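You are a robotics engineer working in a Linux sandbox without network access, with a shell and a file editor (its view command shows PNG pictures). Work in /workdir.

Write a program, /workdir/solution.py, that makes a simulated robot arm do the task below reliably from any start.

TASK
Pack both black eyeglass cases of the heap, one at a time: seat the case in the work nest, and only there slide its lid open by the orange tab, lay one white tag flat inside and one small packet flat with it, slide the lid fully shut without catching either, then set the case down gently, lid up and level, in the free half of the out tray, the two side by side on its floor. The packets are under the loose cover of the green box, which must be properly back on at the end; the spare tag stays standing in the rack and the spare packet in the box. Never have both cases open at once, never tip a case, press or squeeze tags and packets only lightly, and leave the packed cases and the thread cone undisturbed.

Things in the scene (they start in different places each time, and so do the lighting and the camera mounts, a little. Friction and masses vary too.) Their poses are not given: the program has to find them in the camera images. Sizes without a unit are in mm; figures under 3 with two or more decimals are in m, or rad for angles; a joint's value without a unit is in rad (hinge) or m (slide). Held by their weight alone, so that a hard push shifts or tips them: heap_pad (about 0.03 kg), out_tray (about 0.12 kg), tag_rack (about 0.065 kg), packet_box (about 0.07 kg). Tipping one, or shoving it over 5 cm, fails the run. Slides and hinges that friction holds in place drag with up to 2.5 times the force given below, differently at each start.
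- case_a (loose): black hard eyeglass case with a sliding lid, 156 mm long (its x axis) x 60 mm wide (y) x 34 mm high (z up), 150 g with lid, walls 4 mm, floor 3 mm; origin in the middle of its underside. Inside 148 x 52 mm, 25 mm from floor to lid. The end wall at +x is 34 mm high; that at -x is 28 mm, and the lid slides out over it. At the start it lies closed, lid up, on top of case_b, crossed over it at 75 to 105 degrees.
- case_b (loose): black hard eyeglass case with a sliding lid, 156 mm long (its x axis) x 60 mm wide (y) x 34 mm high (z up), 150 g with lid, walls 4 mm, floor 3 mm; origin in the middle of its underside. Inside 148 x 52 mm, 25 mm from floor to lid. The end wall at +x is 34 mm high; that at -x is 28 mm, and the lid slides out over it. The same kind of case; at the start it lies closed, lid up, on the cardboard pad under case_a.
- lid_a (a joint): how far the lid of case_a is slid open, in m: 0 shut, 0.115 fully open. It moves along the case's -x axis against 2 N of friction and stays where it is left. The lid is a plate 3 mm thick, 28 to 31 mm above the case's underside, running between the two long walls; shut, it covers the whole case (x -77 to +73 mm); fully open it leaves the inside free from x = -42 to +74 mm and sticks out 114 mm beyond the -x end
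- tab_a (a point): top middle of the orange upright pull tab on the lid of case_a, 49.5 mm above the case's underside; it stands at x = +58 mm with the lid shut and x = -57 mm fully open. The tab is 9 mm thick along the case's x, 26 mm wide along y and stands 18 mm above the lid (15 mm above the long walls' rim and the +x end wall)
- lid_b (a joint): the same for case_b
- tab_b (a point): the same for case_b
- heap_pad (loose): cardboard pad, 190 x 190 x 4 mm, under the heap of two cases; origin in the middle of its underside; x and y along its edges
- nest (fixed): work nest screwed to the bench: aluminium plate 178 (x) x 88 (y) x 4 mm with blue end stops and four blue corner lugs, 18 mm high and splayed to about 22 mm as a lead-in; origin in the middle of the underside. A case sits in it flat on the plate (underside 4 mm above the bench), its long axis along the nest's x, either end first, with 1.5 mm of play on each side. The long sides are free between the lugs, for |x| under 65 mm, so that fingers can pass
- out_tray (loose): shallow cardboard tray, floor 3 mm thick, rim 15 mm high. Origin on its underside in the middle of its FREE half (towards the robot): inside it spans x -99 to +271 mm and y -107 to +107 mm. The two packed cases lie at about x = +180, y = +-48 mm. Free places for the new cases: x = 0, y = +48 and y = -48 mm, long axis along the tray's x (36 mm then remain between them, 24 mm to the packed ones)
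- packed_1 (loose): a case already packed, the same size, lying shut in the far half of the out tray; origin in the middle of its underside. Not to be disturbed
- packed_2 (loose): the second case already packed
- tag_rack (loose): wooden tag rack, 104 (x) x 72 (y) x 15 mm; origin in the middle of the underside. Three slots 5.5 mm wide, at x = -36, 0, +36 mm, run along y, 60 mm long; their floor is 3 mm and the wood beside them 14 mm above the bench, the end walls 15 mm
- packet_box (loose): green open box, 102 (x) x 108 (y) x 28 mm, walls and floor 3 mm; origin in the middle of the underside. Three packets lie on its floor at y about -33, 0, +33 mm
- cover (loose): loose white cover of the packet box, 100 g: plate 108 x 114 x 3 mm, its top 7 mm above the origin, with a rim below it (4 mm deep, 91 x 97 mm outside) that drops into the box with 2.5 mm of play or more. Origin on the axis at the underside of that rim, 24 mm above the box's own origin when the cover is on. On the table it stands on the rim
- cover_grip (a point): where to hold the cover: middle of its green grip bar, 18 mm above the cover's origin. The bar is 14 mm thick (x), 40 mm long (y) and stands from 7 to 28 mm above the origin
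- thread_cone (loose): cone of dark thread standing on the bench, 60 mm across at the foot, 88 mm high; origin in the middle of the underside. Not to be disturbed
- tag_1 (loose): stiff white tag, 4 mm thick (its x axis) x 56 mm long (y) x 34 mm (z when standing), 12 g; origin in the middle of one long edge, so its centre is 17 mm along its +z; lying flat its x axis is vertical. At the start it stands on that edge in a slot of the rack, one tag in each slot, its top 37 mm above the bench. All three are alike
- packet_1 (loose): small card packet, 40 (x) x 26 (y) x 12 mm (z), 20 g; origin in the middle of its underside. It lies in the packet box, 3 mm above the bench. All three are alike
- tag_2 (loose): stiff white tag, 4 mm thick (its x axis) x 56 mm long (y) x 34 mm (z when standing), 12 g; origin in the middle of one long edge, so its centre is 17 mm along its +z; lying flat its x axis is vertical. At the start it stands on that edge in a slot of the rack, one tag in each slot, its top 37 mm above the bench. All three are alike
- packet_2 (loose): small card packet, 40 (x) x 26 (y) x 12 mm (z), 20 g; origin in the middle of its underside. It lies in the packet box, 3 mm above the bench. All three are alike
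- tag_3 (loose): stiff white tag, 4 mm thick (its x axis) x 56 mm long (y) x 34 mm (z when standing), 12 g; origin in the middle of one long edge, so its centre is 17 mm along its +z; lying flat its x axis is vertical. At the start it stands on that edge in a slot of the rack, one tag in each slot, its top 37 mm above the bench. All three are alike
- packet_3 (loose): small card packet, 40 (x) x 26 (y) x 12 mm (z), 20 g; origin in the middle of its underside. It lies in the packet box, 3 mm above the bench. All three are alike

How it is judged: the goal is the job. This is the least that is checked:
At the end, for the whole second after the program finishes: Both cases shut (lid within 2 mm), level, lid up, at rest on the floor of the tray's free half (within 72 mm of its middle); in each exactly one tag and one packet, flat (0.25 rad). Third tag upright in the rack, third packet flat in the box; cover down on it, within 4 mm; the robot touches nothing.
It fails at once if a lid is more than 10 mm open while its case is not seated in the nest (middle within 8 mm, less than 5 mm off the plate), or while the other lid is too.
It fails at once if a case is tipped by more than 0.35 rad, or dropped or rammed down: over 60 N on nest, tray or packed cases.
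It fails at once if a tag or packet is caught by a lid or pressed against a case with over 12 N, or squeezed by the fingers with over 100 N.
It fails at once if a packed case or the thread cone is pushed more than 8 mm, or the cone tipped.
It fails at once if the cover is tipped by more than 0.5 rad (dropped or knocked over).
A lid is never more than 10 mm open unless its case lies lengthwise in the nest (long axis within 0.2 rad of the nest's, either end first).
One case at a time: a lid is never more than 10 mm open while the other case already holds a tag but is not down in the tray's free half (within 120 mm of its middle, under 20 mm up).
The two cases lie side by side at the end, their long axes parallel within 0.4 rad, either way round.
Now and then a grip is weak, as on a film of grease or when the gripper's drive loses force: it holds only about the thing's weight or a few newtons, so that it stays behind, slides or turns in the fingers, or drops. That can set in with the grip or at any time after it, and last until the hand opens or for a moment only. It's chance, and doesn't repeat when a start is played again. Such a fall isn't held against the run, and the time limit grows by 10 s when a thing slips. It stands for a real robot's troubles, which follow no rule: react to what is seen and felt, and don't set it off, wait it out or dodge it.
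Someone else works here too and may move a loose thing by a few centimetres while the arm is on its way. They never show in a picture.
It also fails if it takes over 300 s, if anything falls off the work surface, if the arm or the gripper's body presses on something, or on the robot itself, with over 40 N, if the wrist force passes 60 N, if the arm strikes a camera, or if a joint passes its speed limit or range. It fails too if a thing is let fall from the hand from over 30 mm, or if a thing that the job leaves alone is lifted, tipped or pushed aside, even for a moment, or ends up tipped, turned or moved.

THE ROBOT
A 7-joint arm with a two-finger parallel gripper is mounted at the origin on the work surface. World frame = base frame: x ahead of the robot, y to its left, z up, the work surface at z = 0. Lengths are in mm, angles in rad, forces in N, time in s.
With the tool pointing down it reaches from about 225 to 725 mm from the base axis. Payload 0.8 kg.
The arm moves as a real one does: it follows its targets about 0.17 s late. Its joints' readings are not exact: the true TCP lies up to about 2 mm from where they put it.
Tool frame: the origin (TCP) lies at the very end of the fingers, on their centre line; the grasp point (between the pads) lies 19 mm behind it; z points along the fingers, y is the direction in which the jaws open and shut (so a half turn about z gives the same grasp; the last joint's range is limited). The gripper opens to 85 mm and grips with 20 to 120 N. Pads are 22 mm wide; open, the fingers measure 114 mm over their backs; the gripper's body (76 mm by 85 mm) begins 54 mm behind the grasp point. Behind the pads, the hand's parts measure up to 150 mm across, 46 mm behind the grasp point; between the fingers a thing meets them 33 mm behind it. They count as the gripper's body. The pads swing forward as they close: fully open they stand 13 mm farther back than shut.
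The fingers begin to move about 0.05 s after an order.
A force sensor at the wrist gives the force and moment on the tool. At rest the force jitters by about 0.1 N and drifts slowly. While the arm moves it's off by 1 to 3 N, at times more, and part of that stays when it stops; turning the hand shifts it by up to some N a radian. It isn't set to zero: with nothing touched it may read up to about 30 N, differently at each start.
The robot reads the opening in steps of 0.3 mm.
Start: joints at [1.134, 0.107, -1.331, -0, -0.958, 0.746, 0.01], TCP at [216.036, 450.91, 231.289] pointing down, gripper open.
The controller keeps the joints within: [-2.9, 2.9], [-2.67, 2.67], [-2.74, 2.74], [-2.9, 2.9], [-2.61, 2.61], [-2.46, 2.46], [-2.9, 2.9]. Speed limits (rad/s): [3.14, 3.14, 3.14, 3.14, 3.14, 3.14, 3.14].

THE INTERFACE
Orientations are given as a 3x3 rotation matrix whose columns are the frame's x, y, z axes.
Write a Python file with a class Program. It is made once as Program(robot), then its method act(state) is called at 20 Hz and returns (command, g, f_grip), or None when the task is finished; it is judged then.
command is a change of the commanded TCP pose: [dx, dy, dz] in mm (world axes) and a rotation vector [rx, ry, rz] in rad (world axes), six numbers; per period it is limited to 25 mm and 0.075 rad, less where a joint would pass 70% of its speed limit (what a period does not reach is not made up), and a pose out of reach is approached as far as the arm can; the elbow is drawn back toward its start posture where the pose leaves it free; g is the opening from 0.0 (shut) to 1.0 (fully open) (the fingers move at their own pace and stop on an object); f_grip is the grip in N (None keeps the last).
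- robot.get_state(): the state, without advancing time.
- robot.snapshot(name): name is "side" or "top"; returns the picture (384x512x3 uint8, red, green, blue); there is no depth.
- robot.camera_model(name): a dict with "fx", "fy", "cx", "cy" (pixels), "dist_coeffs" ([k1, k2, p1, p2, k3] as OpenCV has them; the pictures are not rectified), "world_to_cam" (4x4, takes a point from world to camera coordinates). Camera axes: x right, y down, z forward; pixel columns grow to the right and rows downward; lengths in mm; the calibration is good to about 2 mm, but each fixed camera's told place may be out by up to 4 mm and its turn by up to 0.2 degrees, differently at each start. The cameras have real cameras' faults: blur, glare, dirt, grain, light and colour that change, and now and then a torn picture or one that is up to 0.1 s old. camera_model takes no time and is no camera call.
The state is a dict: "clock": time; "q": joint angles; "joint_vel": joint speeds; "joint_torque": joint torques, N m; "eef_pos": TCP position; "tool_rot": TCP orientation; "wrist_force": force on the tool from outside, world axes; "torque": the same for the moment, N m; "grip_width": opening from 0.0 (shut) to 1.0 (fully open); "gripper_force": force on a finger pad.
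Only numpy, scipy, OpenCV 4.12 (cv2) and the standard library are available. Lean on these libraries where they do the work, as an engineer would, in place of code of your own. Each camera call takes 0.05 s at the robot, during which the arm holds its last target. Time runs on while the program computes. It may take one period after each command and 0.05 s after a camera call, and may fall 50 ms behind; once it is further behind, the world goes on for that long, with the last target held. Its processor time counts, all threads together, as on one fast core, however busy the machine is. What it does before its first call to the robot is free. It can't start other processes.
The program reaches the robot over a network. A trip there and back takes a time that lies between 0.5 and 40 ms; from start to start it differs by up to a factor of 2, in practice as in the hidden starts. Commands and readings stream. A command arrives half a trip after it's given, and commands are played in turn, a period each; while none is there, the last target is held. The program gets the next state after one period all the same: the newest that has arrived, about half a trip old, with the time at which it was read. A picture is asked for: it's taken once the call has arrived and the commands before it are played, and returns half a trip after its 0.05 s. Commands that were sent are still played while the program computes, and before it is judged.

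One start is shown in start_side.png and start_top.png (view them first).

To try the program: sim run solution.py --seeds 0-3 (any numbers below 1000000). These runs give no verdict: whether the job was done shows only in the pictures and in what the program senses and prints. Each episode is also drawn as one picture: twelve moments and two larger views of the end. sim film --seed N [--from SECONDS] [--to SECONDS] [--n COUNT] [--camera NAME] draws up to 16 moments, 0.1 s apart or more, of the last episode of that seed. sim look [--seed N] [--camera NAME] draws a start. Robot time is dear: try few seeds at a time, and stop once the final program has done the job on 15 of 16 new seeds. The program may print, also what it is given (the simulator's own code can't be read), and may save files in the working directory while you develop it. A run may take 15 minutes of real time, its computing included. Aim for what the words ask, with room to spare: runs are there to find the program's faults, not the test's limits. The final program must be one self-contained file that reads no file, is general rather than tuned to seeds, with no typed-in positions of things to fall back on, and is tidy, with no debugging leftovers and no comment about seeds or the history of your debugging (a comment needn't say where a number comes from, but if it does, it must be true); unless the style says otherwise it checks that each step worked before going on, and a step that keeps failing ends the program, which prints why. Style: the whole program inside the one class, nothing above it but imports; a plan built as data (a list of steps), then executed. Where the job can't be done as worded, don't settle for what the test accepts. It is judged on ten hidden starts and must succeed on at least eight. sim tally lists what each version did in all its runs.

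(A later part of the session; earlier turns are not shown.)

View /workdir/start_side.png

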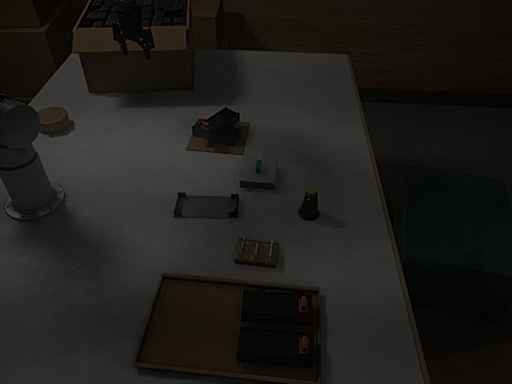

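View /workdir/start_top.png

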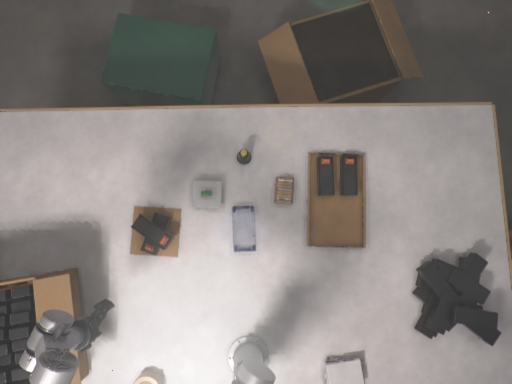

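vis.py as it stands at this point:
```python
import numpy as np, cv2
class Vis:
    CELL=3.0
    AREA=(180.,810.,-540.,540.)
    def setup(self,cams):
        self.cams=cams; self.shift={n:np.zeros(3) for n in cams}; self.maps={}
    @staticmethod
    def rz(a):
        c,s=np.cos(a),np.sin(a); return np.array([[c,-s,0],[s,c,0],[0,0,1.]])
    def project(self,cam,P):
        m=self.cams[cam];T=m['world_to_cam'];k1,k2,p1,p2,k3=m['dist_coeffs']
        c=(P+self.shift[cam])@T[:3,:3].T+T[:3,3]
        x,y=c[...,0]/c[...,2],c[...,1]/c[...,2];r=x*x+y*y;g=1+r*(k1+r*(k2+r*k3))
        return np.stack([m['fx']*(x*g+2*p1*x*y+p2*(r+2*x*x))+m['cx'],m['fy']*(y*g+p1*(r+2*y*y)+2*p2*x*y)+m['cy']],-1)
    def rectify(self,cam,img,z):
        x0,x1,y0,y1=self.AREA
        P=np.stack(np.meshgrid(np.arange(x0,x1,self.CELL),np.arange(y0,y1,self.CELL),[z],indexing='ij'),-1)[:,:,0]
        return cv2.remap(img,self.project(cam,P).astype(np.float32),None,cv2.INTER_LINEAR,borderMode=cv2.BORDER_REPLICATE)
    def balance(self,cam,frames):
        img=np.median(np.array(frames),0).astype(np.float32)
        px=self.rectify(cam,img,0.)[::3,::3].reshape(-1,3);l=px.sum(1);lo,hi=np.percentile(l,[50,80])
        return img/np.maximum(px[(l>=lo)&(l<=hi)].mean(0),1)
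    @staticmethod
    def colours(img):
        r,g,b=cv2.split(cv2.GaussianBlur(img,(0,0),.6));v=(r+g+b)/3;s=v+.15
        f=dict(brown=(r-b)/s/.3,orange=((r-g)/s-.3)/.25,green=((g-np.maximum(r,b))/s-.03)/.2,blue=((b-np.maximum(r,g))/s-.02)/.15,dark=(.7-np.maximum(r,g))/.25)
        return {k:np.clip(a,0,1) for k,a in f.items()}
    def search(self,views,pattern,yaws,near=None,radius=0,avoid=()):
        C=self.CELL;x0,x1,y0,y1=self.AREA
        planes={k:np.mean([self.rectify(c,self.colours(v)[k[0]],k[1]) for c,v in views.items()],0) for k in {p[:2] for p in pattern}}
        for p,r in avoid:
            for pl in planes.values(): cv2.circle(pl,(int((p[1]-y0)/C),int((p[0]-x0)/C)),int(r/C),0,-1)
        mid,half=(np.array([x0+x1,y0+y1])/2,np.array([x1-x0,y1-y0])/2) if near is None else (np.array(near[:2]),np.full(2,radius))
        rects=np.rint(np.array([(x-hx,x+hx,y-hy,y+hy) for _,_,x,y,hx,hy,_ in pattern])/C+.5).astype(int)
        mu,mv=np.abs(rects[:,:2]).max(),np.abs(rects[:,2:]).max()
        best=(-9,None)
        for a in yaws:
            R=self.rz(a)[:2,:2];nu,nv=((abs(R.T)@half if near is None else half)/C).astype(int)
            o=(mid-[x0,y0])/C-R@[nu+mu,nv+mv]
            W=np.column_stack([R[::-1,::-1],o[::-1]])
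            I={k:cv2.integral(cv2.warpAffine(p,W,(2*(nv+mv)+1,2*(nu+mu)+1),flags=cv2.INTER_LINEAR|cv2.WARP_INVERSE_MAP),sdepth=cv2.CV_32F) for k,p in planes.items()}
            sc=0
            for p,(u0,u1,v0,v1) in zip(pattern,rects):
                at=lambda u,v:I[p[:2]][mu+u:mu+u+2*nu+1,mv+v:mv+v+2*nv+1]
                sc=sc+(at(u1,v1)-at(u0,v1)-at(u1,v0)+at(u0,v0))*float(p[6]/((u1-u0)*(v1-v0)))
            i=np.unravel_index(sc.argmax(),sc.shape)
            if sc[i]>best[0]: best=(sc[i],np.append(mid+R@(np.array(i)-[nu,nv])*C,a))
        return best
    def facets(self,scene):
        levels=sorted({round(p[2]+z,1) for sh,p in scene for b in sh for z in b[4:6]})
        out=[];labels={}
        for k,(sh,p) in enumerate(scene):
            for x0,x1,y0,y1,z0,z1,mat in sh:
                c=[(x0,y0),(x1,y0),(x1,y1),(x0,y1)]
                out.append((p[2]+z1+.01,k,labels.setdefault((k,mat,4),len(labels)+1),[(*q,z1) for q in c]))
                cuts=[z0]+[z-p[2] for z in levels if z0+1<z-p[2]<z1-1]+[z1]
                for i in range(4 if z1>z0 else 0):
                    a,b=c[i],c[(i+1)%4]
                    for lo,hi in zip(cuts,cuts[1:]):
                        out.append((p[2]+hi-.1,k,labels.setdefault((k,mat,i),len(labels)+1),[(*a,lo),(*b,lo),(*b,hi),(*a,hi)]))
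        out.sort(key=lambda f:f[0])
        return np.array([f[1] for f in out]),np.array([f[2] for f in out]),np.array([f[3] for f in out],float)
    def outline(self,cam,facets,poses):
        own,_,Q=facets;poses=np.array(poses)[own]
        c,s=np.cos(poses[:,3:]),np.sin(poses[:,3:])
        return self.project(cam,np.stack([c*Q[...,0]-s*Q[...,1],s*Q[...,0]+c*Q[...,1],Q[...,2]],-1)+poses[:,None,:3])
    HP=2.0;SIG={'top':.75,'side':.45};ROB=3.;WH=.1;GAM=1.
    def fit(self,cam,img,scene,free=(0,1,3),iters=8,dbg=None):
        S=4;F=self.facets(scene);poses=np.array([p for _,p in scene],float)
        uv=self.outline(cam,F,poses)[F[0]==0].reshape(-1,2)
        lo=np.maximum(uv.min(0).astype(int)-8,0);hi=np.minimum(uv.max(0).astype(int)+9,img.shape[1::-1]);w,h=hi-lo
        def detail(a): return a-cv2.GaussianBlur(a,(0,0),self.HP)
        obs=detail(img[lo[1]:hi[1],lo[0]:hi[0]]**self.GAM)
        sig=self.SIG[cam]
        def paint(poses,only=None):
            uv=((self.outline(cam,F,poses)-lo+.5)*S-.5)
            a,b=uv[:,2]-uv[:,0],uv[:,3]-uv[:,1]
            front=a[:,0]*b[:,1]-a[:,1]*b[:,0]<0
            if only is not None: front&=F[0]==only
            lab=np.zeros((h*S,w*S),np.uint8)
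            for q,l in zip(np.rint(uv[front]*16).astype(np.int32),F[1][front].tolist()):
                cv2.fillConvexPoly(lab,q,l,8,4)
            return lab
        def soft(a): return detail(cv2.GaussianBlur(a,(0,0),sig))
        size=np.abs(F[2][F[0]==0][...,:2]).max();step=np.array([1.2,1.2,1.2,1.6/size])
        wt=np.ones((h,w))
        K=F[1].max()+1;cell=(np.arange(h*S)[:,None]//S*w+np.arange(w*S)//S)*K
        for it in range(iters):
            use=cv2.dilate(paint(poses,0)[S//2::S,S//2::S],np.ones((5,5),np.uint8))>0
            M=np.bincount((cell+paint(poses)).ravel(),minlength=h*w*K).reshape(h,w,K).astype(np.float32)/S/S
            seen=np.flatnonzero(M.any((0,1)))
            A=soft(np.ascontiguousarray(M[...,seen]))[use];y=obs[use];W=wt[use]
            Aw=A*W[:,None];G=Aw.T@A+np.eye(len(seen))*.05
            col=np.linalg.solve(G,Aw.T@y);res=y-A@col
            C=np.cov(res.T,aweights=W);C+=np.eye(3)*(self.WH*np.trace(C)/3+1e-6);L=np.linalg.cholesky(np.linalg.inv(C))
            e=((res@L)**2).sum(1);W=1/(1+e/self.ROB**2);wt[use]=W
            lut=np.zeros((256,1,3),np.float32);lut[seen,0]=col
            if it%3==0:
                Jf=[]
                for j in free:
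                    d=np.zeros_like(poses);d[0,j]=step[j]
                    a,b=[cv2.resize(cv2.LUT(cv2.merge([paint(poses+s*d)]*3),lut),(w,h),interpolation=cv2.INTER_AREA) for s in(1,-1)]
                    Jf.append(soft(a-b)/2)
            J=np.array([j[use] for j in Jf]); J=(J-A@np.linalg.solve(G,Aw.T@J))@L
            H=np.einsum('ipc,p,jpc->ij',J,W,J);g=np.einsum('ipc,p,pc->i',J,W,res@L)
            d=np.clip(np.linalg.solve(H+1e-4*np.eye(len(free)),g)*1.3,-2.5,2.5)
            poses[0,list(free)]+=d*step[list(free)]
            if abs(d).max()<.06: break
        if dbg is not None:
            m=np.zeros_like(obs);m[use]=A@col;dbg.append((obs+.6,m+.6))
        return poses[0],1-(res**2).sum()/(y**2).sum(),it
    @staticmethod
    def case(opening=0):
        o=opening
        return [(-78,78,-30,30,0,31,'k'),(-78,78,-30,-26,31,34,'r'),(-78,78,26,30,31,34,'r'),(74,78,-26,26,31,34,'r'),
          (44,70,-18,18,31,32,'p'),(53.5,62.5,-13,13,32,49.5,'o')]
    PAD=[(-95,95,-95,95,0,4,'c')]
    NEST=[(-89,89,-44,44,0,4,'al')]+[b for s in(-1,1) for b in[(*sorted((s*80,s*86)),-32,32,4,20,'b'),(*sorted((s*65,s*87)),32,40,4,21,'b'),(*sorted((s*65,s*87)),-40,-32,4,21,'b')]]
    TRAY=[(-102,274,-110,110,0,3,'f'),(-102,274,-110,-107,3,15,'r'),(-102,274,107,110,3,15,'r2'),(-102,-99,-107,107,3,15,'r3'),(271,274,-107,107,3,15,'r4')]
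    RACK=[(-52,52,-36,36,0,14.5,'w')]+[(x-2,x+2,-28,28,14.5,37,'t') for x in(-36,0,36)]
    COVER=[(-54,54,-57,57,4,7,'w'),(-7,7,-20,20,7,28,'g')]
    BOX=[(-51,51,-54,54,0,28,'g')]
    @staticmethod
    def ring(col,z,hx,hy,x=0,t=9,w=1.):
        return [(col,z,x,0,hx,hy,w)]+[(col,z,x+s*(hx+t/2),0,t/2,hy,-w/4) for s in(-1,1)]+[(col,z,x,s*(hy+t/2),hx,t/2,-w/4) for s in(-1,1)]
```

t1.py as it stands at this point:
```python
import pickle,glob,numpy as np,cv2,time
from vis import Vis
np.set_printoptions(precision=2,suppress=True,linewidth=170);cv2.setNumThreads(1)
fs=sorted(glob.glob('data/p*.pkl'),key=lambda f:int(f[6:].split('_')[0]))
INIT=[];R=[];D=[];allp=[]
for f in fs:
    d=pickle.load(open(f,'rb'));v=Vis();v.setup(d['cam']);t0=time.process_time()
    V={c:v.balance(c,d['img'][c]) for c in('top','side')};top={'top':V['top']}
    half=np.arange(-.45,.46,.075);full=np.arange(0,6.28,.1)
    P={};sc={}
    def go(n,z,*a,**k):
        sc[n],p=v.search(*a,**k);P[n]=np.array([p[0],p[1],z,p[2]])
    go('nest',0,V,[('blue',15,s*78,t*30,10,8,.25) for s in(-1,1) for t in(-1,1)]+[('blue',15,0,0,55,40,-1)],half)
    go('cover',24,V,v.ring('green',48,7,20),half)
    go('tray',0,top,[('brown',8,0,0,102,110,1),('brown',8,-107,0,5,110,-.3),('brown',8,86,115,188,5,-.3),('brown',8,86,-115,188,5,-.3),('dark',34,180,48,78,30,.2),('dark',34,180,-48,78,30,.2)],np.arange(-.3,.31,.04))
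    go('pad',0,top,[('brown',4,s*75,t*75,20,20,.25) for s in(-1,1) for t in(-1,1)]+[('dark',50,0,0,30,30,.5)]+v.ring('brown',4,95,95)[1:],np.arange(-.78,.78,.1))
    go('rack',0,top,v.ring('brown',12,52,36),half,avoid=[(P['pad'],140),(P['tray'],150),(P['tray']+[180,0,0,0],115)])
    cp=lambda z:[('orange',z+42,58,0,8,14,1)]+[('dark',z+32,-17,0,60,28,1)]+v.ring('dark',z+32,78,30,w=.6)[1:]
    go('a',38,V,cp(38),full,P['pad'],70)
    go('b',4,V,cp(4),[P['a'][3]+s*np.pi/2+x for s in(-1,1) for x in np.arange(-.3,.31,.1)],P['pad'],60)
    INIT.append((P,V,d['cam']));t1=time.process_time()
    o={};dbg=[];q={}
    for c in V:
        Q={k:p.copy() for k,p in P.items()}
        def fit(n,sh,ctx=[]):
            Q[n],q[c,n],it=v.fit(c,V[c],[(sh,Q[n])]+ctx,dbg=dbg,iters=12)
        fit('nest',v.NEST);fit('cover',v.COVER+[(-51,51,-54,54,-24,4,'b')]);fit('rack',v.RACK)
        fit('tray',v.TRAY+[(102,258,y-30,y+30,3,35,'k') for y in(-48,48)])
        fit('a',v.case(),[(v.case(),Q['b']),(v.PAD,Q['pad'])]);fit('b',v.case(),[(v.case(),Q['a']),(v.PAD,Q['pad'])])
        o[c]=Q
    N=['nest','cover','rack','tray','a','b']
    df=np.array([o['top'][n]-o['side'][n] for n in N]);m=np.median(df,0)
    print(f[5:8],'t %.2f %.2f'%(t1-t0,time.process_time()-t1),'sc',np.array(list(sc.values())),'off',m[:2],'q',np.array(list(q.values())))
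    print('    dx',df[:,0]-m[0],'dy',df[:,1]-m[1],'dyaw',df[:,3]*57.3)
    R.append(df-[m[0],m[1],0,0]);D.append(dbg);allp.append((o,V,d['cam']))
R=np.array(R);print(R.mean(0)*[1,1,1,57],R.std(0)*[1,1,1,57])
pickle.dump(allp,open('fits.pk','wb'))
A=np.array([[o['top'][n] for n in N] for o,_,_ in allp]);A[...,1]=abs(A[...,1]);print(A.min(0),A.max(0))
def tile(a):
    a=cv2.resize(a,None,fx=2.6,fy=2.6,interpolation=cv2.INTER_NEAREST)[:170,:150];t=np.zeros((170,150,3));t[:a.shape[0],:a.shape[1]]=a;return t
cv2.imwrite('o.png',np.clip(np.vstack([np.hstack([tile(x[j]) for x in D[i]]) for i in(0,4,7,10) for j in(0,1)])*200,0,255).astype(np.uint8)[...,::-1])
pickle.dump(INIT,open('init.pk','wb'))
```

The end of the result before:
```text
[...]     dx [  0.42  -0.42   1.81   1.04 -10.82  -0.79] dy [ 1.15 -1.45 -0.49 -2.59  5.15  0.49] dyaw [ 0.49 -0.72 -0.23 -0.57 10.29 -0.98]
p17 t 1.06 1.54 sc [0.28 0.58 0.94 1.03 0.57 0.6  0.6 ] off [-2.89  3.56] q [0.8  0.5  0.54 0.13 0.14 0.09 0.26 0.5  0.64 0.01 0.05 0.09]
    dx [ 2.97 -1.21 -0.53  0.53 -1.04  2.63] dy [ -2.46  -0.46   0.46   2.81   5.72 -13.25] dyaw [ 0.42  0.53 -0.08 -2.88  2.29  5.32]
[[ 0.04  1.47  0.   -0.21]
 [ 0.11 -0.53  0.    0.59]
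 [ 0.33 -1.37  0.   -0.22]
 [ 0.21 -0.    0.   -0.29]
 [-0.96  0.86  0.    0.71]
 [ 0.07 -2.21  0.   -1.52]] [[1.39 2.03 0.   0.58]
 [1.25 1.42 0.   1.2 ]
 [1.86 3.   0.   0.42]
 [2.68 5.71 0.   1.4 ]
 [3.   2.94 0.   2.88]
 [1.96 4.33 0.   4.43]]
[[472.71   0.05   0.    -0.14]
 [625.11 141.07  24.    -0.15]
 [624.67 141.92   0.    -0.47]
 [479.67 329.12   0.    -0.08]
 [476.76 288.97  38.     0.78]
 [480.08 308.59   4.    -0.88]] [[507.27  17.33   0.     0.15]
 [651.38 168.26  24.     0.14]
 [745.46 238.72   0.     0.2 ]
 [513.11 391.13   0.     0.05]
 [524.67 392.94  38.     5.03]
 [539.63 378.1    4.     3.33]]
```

```bash
cd /workdir; cat > t3.py <<'E'
import pickle,numpy as np,cv2,sys
from vis import Vis
A=pickle.load(open('fits.pk','rb'));I=pickle.load(open('init.pk','rb'))
T=[]
for (o,V,cam),(P,_,_) in zip(A,I):
    v=Vis();v.setup(cam)
    for c in('top','side'):
        u=v.project(c,P['pad'][:3]+[0,0,35]).astype(int);r=30 if c=='top' else 50;Z=300/(2*r)
        im=cv2.getRectSubPix(V[c],(2*r,2*r),(u[0]-.5,u[1]-.5));im=np.clip(cv2.resize(im,(300,300),interpolation=cv2.INTER_CUBIC),0,1.3)**.6*210
        im=im.astype(np.uint8)
        for n in'ab':
          for p,col in((P[n],(255,0,0)),(o[c][n],(0,255,0))):
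            q=(v.project(c,np.array([[-78,-30,34],[78,-30,34],[78,30,34],[-78,30,34]])@v.rz(p[3]).T+p[:3])-u+r+.5)*Z-.5
            cv2.polylines(im,[np.rint(q).astype(np.int32)],True,col)
        T.append(im)
cv2.imwrite('o.png',np.vstack([np.hstack(T[i:i+6]) for i in range(0,36,6)])[...,::-1])
E
python3 t3.py
```

View /workdir/o.png

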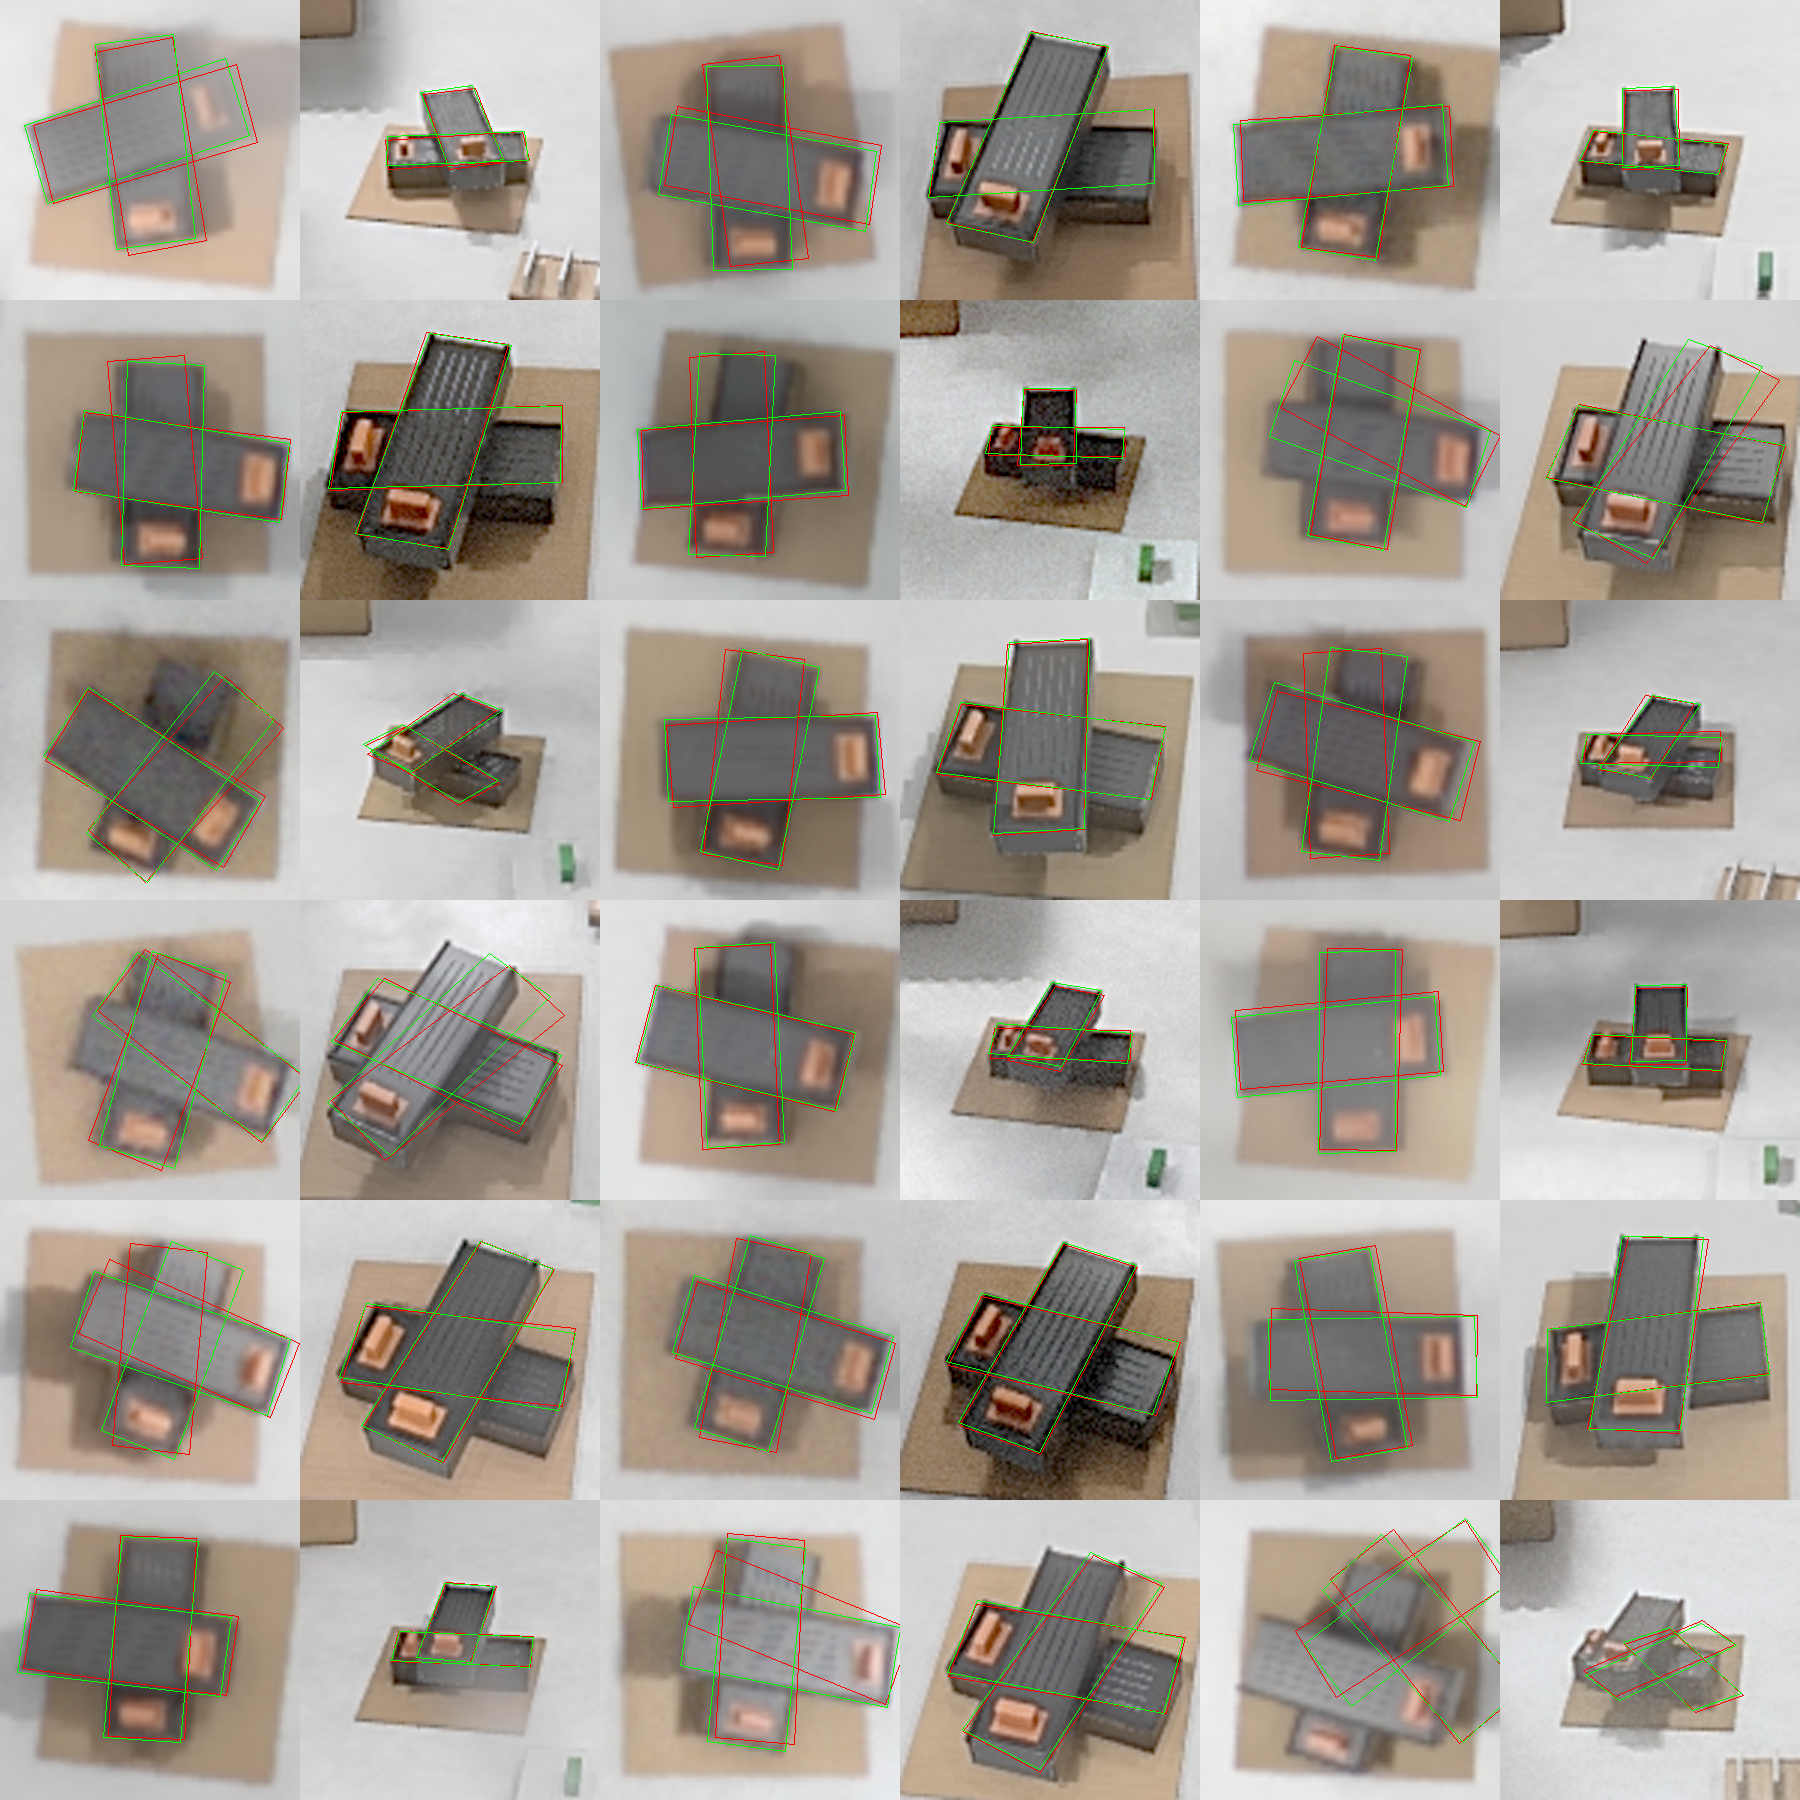

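```bash
cd /workdir; python3 - <<'E'
s=open('vis.py').read()
a=s.index("        f=dict(brown");b=s.index('    def search')
s=s[:a]+'''        brown=np.clip(((r-b)/s-.06)/.2,0,1)
        f=dict(brown=brown,orange=((r-2*g+b)/s-.03)/.15,green=((g-np.maximum(r,b))/s-.03)/.2,blue=((b-np.maximum(r,g))/s-.02)/.15,dark=np.clip((.9-v)/.3,0,1)-brown)
        return {k:np.clip(a,0,1) for k,a in f.items()}
'''+s[b:]
a=s.index('    def facets');b=s.index('    @staticmethod\n    def case')
s=s[:a]+'''    def facets(self,scene):
        levels=sorted({round(p[2]+z,1) for sh,p in scene for b in sh for z in b[4:6]})
        out=[];labels={('bench',):0}
        for k,(sh,p) in enumerate(scene):
            for x0,x1,y0,y1,z0,z1,mat in sh:
                c=[(x0,y0),(x1,y0),(x1,y1),(x0,y1)]
                out.append((p[2]+z1+.01,k,labels.setdefault((mat,k,4),len(labels)),[(*q,z1) for q in c]))
                cuts=[z0]+[z-p[2] for z in levels if z0+1<z-p[2]<z1-1]+[z1]
                for i in range(4 if z1>z0 else 0):
                    a,b=c[i],c[(i+1)%4]
                    for lo,hi in zip(cuts,cuts[1:]):
                        out.append((p[2]+hi-.1,k,labels.setdefault((mat,k,i),len(labels)),[(*a,lo),(*b,lo),(*b,hi),(*a,hi)]))
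        out.sort(key=lambda f:f[0])
        same=np.array([[a[0]==b[0] for b in labels] for a in labels],float)
        return np.array([f[1] for f in out]),np.array([f[2] for f in out]),np.array([f[3] for f in out],float),np.eye(len(same))-same/same.sum(1)
    def outline(self,cam,facets,poses):
        own,_,Q,_=facets;poses=np.array(poses)[own]
        c,s=np.cos(poses[:,3:]),np.sin(poses[:,3:])
        return self.project(cam,np.stack([c*Q[...,0]-s*Q[...,1],s*Q[...,0]+c*Q[...,1],Q[...,2]],-1)+poses[:,None,:3])
    HP=3.0;SIG={'top':.75,'side':.45};ROB=3.;WH=.1;GAM=.6;REG=1.;CO=1.3
    def compare(self,cam,img,F,poses,steps,blur):
        S=3
        uv=self.outline(cam,F,poses)[F[0]==0].reshape(-1,2)
        lo=np.maximum(uv.min(0).astype(int)-6,0);hi=np.minimum(uv.max(0).astype(int)+7,img.shape[1::-1]);w,h=hi-lo
        def paint(poses,only=None):
            uv=((self.outline(cam,F,poses)-lo+.5)*S-.5)
            a,b=uv[:,2]-uv[:,0],uv[:,3]-uv[:,1]
            front=a[:,0]*b[:,1]-a[:,1]*b[:,0]<0
            if only is not None: front&=F[0]==only
            lab=np.zeros((h*S,w*S),np.uint8)
            for q,l in zip(np.rint(uv[front]*16).astype(np.int32),F[1][front].tolist()):
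                cv2.fillConvexPoly(lab,q,l,8,4)
            return lab
        use=cv2.dilate(paint(poses,0)[1::S,1::S],np.ones((5,5),np.uint8))>0
        def band(a,sig):
            a=cv2.GaussianBlur(a,(0,0),sig)
            return (a-cv2.blur(a,(int(self.HP+blur*2)*2+1,)*2))[use]
        sig=np.hypot(self.SIG[cam],blur)
        y=band(img[lo[1]:hi[1],lo[0]:hi[0]]**self.GAM,blur)
        K=len(F[3]);cell=(np.arange(h*S)[:,None]//S*w+np.arange(w*S)//S)*K
        M=np.bincount((cell+paint(poses)).ravel(),minlength=h*w*K).reshape(h,w,K)
        seen=np.flatnonzero(M.any((0,1)));A=np.zeros((len(y),K))
        A[:,seen]=band(np.ascontiguousarray(M[...,seen],np.float32)/S**2,sig)
        W=np.ones(len(y))
        for _ in range(2):
            solve=np.linalg.solve((A.T*W)@A+F[3]*self.REG+np.eye(K)*1e-3,A.T*W)
            col=solve@y;res=y-A@col
            C=np.cov(res.T,aweights=W);L=np.linalg.cholesky(np.linalg.inv(C+np.eye(3)*(self.WH*np.trace(C)/3+1e-6)))
            W=1/(1+((res@L)**2).sum(1)/self.ROB**2)
        lut=np.zeros((256,1,3),np.float32);lut[:K,0]=col
        def image(p): return cv2.resize(cv2.LUT(cv2.merge([paint(p)]*3),lut),(w,h),interpolation=cv2.INTER_AREA)
        J=np.array([band(image(poses+d)-image(poses-d),sig)/2 for d in steps])
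        J=(J-A@(solve@J))@L;JW=(J*W[:,None]).reshape(len(J),-1)
        return JW@J.reshape(len(J),-1).T,JW@(res@L).ravel(),1-(res**2).sum()/(y**2).sum()
    def fit(self,views,scene,free=(0,1,3)):
        F=self.facets(scene);poses=np.array([p for _,p in scene],float)
        steps=np.zeros((len(free),*poses.shape))
        for d,j in zip(steps,free): d[0,j]=1.5 if j<3 else 2/np.abs(F[2][F[0]==0][...,:2]).max()
        n=0
        for blur,tol in((self.CO,.5),(.5,.1)):
            for _ in range(6):
                H,g,q=map(sum,zip(*[self.compare(c,v,F,poses,steps,blur) for c,v in views.items()]));n+=1
                d=np.clip(1.2*np.linalg.solve(H+1e-3*np.eye(len(free)),g),-3,3)
                poses+=np.tensordot(d,steps,1)
                if abs(d).max()<tol: break
        return poses[0],q/len(views),n
'''+s[b:]
s=s.replace("31,34,'r'","31,34,'k'").replace("32,'p'","32,'o'")
open('vis.py','w').write(s)
s=open('t1.py').read()
s=s.replace("v.fit(c,V[c],[(sh,Q[n])]+ctx,dbg=dbg,iters=12)","v.fit({c:V[c]},[(sh,Q[n])]+ctx)")
s=s[:s.index('def tile')]+"pickle.dump(INIT,open('init.pk','wb'))\n"
s=s.replace("(P['tray']+[180,0,0,0],115)","(P['tray']+[200,0,0,0],125)").replace("('dark',z+32,-17,0,60,28,1)]+v.ring('dark',z+32,78,30,w=.6)[1:]","('dark',z+32,-17,0,60,28,1),('brown',z+32,-17,0,60,28,-.5)]+v.ring('dark',z+32,78,30,w=.6)[1:]")
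s=s.replace("        fit('nest'","        fit('pad',v.PAD,[(v.case(),Q['b']),(v.case(),Q['a'])]);fit('nest'").replace("[(102,258,y-30,y+30,3,35,'k') for y in(-48,48)])","[],[(v.case(),Q['tray']+np.append(v.rz(Q['tray'][3])@[180,y,3],0)) for y in(-48,48)])")
open('t1.py','w').write(s)
E
OMP_NUM_THREADS=1 python3 t1.py; python3 t3.py
```

View /workdir/o.png

```text
p0_ t 1.91 3.52 sc [0.4  0.54 0.91 1.13 0.39 1.36 1.42] off [4.09 0.76] q [0.47 0.67 0.7  0.43 0.35 0.7  0.62 0.58 0.64 0.79 0.8  0.43 0.68 0.59]
    dx [-1.73 -0.16  0.16 -2.62  1.58  0.44] dy [  1.89   1.26  -0.32 -11.17  -0.4    0.32] dyaw [-0.23 -0.05 -0.18  0.06  1.28 -0.41]
p1_ t 1.24 2.10 sc [0.6  0.45 0.91 1.28 0.68 1.58 1.52] off [-5.46 10.78] q [0.54 0.87 0.65 0.58 0.63 0.7  0.63 0.3  0.74 0.61 0.25 0.63 0.41 0.56]
    dx [-0.41  0.3   2.16 -0.74  1.22 -0.3 ] dy [  1.95  -0.66 -14.64   0.8   -0.86   0.66] dyaw [ 0.21 -0.04  0.52  0.57  0.43  0.82]
p2_ t 1.08 3.13 sc [0.49 0.52 0.94 1.32 0.74 1.56 1.52] off [ 1.05 -1.39] q [0.57 0.87 0.62 0.64 0.49 0.65 0.63 0.53 0.59 0.82 0.77 0.52 0.75 0.59]
    dx [-1.59  0.35  1.17 -3.12  0.69 -0.35] dy [-0.26  0.26 -2.54 -1.8   1.46  0.6 ] dyaw [-0.56  0.36 -0.31 -0.27 -0.38 -1.82]
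p3_ t 1.24 2.18 sc [0.58 0.62 0.87 1.28 0.63 1.64 1.69] off [-2.49  0.13] q [0.73 0.73 0.71 0.53 0.47 0.77 0.76 0.4  0.6  0.72 0.61 0.59 0.35 0.54]
    dx [-1.6   1.81  1.81 -0.42  0.42 -1.34] dy [ 0.06 -0.06  2.36  4.44 -1.8  -0.92] dyaw [-0.24  0.24 -0.45  0.2   0.36  0.7 ]
p4_ t 1.10 3.82 sc [0.36 0.6  0.92 1.34 0.6  1.48 1.42] off [-0.27  0.15] q [0.72 0.74 0.7  0.72 0.69 0.74 0.65 0.7  0.75 0.79 0.74 0.46 0.76 0.71]
    dx [ 0.   -0.   -0.28 -2.34  2.15  1.28] dy [ 2.58 -3.09 -0.02  1.24 -0.14  0.02] dyaw [-0.58 -0.87 -0.58 -0.29 -0.94 -0.92]
p5_ t 1.30 2.65 sc [0.56 0.48 0.98 1.25 0.62 1.62 1.76] off [-1.17  0.45] q [0.73 0.86 0.71 0.53 0.55 0.74 0.8  0.38 0.51 0.83 0.77 0.71 0.32 0.52]
    dx [ 0.6  -0.6   0.73 -4.67  0.65 -0.78] dy [-2.51 -0.9  -5.1   1.53  0.92  0.9 ] dyaw [-0.3  -0.14 -0.25 -0.76 -0.6  -0.3 ]
p6_ t 1.23 2.69 sc [0.63 0.56 0.94 1.25 0.72 1.48 1.31] off [-4.12 -2.35] q [0.64 0.81 0.6  0.68 0.64 0.58 0.56 0.56 0.79 0.85 0.75 0.53 0.71 0.63]
    dx [-0.71  0.71  1.38  5.42 -1.38 -0.75] dy [ 1.42 -2.18 -1.42 -3.65  2.54  1.47] dyaw [ 0.02 -0.58  0.38  0.08 -0.45 -3.07]
p7_ t 1.32 2.01 sc [0.58 0.66 0.93 1.28 0.66 1.61 1.65] off [ 0.4  -1.01] q [0.7  0.81 0.53 0.67 0.62 0.66 0.62 0.46 0.75 0.71 0.79 0.79 0.57 0.51]
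    dx [-0.17  0.17  0.77  0.34 -0.29 -0.26] dy [ 0.11 -1.54 -3.41  0.21 -0.    0.  ] dyaw [ 0.17  0.21 -0.08 -0.01  0.23  0.83]
p8_ t 1.23 3.52 sc [0.54 0.64 0.9  1.29 0.68 1.6  1.48] off [0.08 5.86] q [0.61 0.85 0.4  0.56 0.49 0.6  0.64 0.57 0.67 0.73 0.75 0.3  0.72 0.63]
    dx [-0.14 -0.22  1.37  0.14  0.33 -0.17] dy [ 0.06 -5.15 -0.06 -1.9   4.3   0.45] dyaw [-0.25  0.91  0.42 -0.15 -0.42 -0.68]
p9_ t 1.17 2.45 sc [0.39 0.43 0.93 1.23 0.61 1.55 1.66] off [ 7.64 -0.38] q [0.46 0.87 0.48 0.51 0.52 0.68 0.64 0.39 0.68 0.63 0.63 0.63 0.44 0.55]
    dx [-0.57  1.12  0.57 -3.5   0.77 -2.22] dy [ 2.37 -0.48 -1.5  -2.7   0.48  0.97] dyaw [-0.6  -0.02 -0.37  0.3  -0.66 -0.21]
p10 t 0.83 1.75 sc [0.5  0.51 0.95 1.33 0.68 1.55 1.51] off [ 1.51 -8.75] q [0.56 0.83 0.74 0.45 0.49 0.72 0.54 0.38 0.69 0.76 0.69 0.51 0.73 0.64]
    dx [-0.49 -0.25  0.22 -0.22  1.8   1.38] dy [ 3.09 -0.49  0.49  2.7  -0.87 -0.56] dyaw [-0.54 -0.34 -0.44  0.12 -0.9  -0.2 ]
p11 t 0.95 1.95 sc [0.51 0.52 0.79 1.3  0.58 1.45 1.44] off [-4.03 -3.93] q [0.72 0.79 0.6  0.57 0.55 0.81 0.77 0.46 0.69 0.79 0.71 0.4  0.7  0.59]
    dx [ 0.68 -0.71 -0.65  0.04  0.46 -0.04] dy [ 0.99 -2.44  1.54  2.67 -1.28 -0.99] dyaw [-0.3   0.09  0.27  0.28 -0.12  1.04]
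p12 t 1.00 1.51 sc [0.66 0.57 0.93 1.23 0.67 1.71 1.76] off [4.43 1.77] q [0.48 0.82 0.66 0.56 0.48 0.51 0.49 0.43 0.69 0.9  0.86 0.51 0.56 0.57]
    dx [ 0.54 -0.54  3.18  1.7  -1.15 -1.85] dy [ 2.2  -3.08 -2.52  0.59 -0.14  0.14] dyaw [-0.4  -0.3  -0.35 -0.38  0.68 -0.11]
p13 t 0.81 1.75 sc [0.45 0.36 1.02 1.21 0.69 1.64 1.73] off [ 5.41 -0.82] q [0.72 0.89 0.72 0.58 0.44 0.74 0.76 0.42 0.72 0.78 0.84 0.68 0.42 0.5 ]
    dx [-0.61 -0.46  0.46  3.98  0.96 -0.83] dy [ 0.06  1.87 -1.24 -0.29 -0.06  0.22] dyaw [ 0.29  0.36 -0.    0.35 -0.23 -0.14]
p14 t 1.39 2.39 sc [0.68 0.57 0.95 1.27 0.61 1.57 1.65] off [-1.77  5.73] q [0.5  0.81 0.55 0.68 0.56 0.71 0.55 0.34 0.8  0.69 0.68 0.51 0.51 0.54]
    dx [-1.59  2.06  1.84  0.45 -0.45 -1.32] dy [ 3.65 -1.13  1.34 -1.73  0.33 -0.33] dyaw [-0.25  0.41  0.09 -0.22  0.42  1.44]
p15 t 1.12 3.03 sc [0.67 0.42 0.99 1.25 0.62 1.63 1.49] off [-0.85  2.86] q [0.7  0.87 0.56 0.77 0.52 0.69 0.7  0.68 0.84 0.78 0.79 0.33 0.78 0.75]
    dx [-0.78  0.72  0.45  2.33 -0.45 -2.25] dy [ 1.73 -1.73 -1.17 -1.01  2.85  1.01] dyaw [ 0.3   0.63  0.02 -0.09 -0.08 -0.26]
p16 t 1.30 2.36 sc [0.75 0.54 0.91 1.19 0.64 1.65 1.73] off [-2.43  1.49] q [0.53 0.86 0.68 0.68 0.53 0.59 0.41 0.26 0.72 0.84 0.8  0.64 0.48 0.64]
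    dx [ 0.47 -0.3   2.55  0.26 -0.26 -1.22] dy [ 1.58 -2.13 -1.42  1.56 -0.45  0.45] dyaw [ 0.21 -0.21 -0.28 -0.67 -0.4  -0.15]
p17 t 1.39 3.07 sc [0.28 0.58 0.87 1.24 0.7  1.5  1.35] off [-4.59  6.46] q [0.58 0.85 0.53 0.59 0.54 0.52 0.52 0.63 0.66 0.67 0.72 0.46 0.75 0.67]
    dx [-0.09  0.09  0.58 -2.64  1.47 -0.86] dy [  1.59  -1.14  -2.03 -12.36   1.14   1.14] dyaw [-0.71 -0.51 -0.63  0.   -0.08 -0.31]
[[-0.46  1.25  0.   -0.21]
 [ 0.23 -1.27  0.    0.01]
 [ 1.03 -1.76  0.   -0.12]
 [-0.31 -1.16  0.   -0.05]
 [ 0.47  0.45  0.   -0.1 ]
 [-0.64  0.31  0.   -0.21]] [[0.76 1.42 0.   0.32]
 [0.77 1.61 0.   0.43]
 [0.97 3.59 0.   0.34]
 [2.54 4.26 0.   0.34]
 [0.96 1.51 0.   0.56]
 [1.   0.67 0.   1.02]]
[[472.39   0.17   0.    -0.15]
 [625.57 141.22  24.    -0.15]
 [624.89 141.89   0.    -0.2 ]
 [483.11 347.84   0.    -0.07]
 [477.93 340.41  38.     4.15]
 [479.5  343.57   4.     2.8 ]] [[507.2   16.93   0.     0.14]
 [651.94 169.05  24.     0.14]
 [654.81 170.22   0.     0.19]
 [517.46 381.12   0.     0.06]
 [526.18 392.45  38.     5.04]
 [524.68 383.39   4.     3.34]]
```

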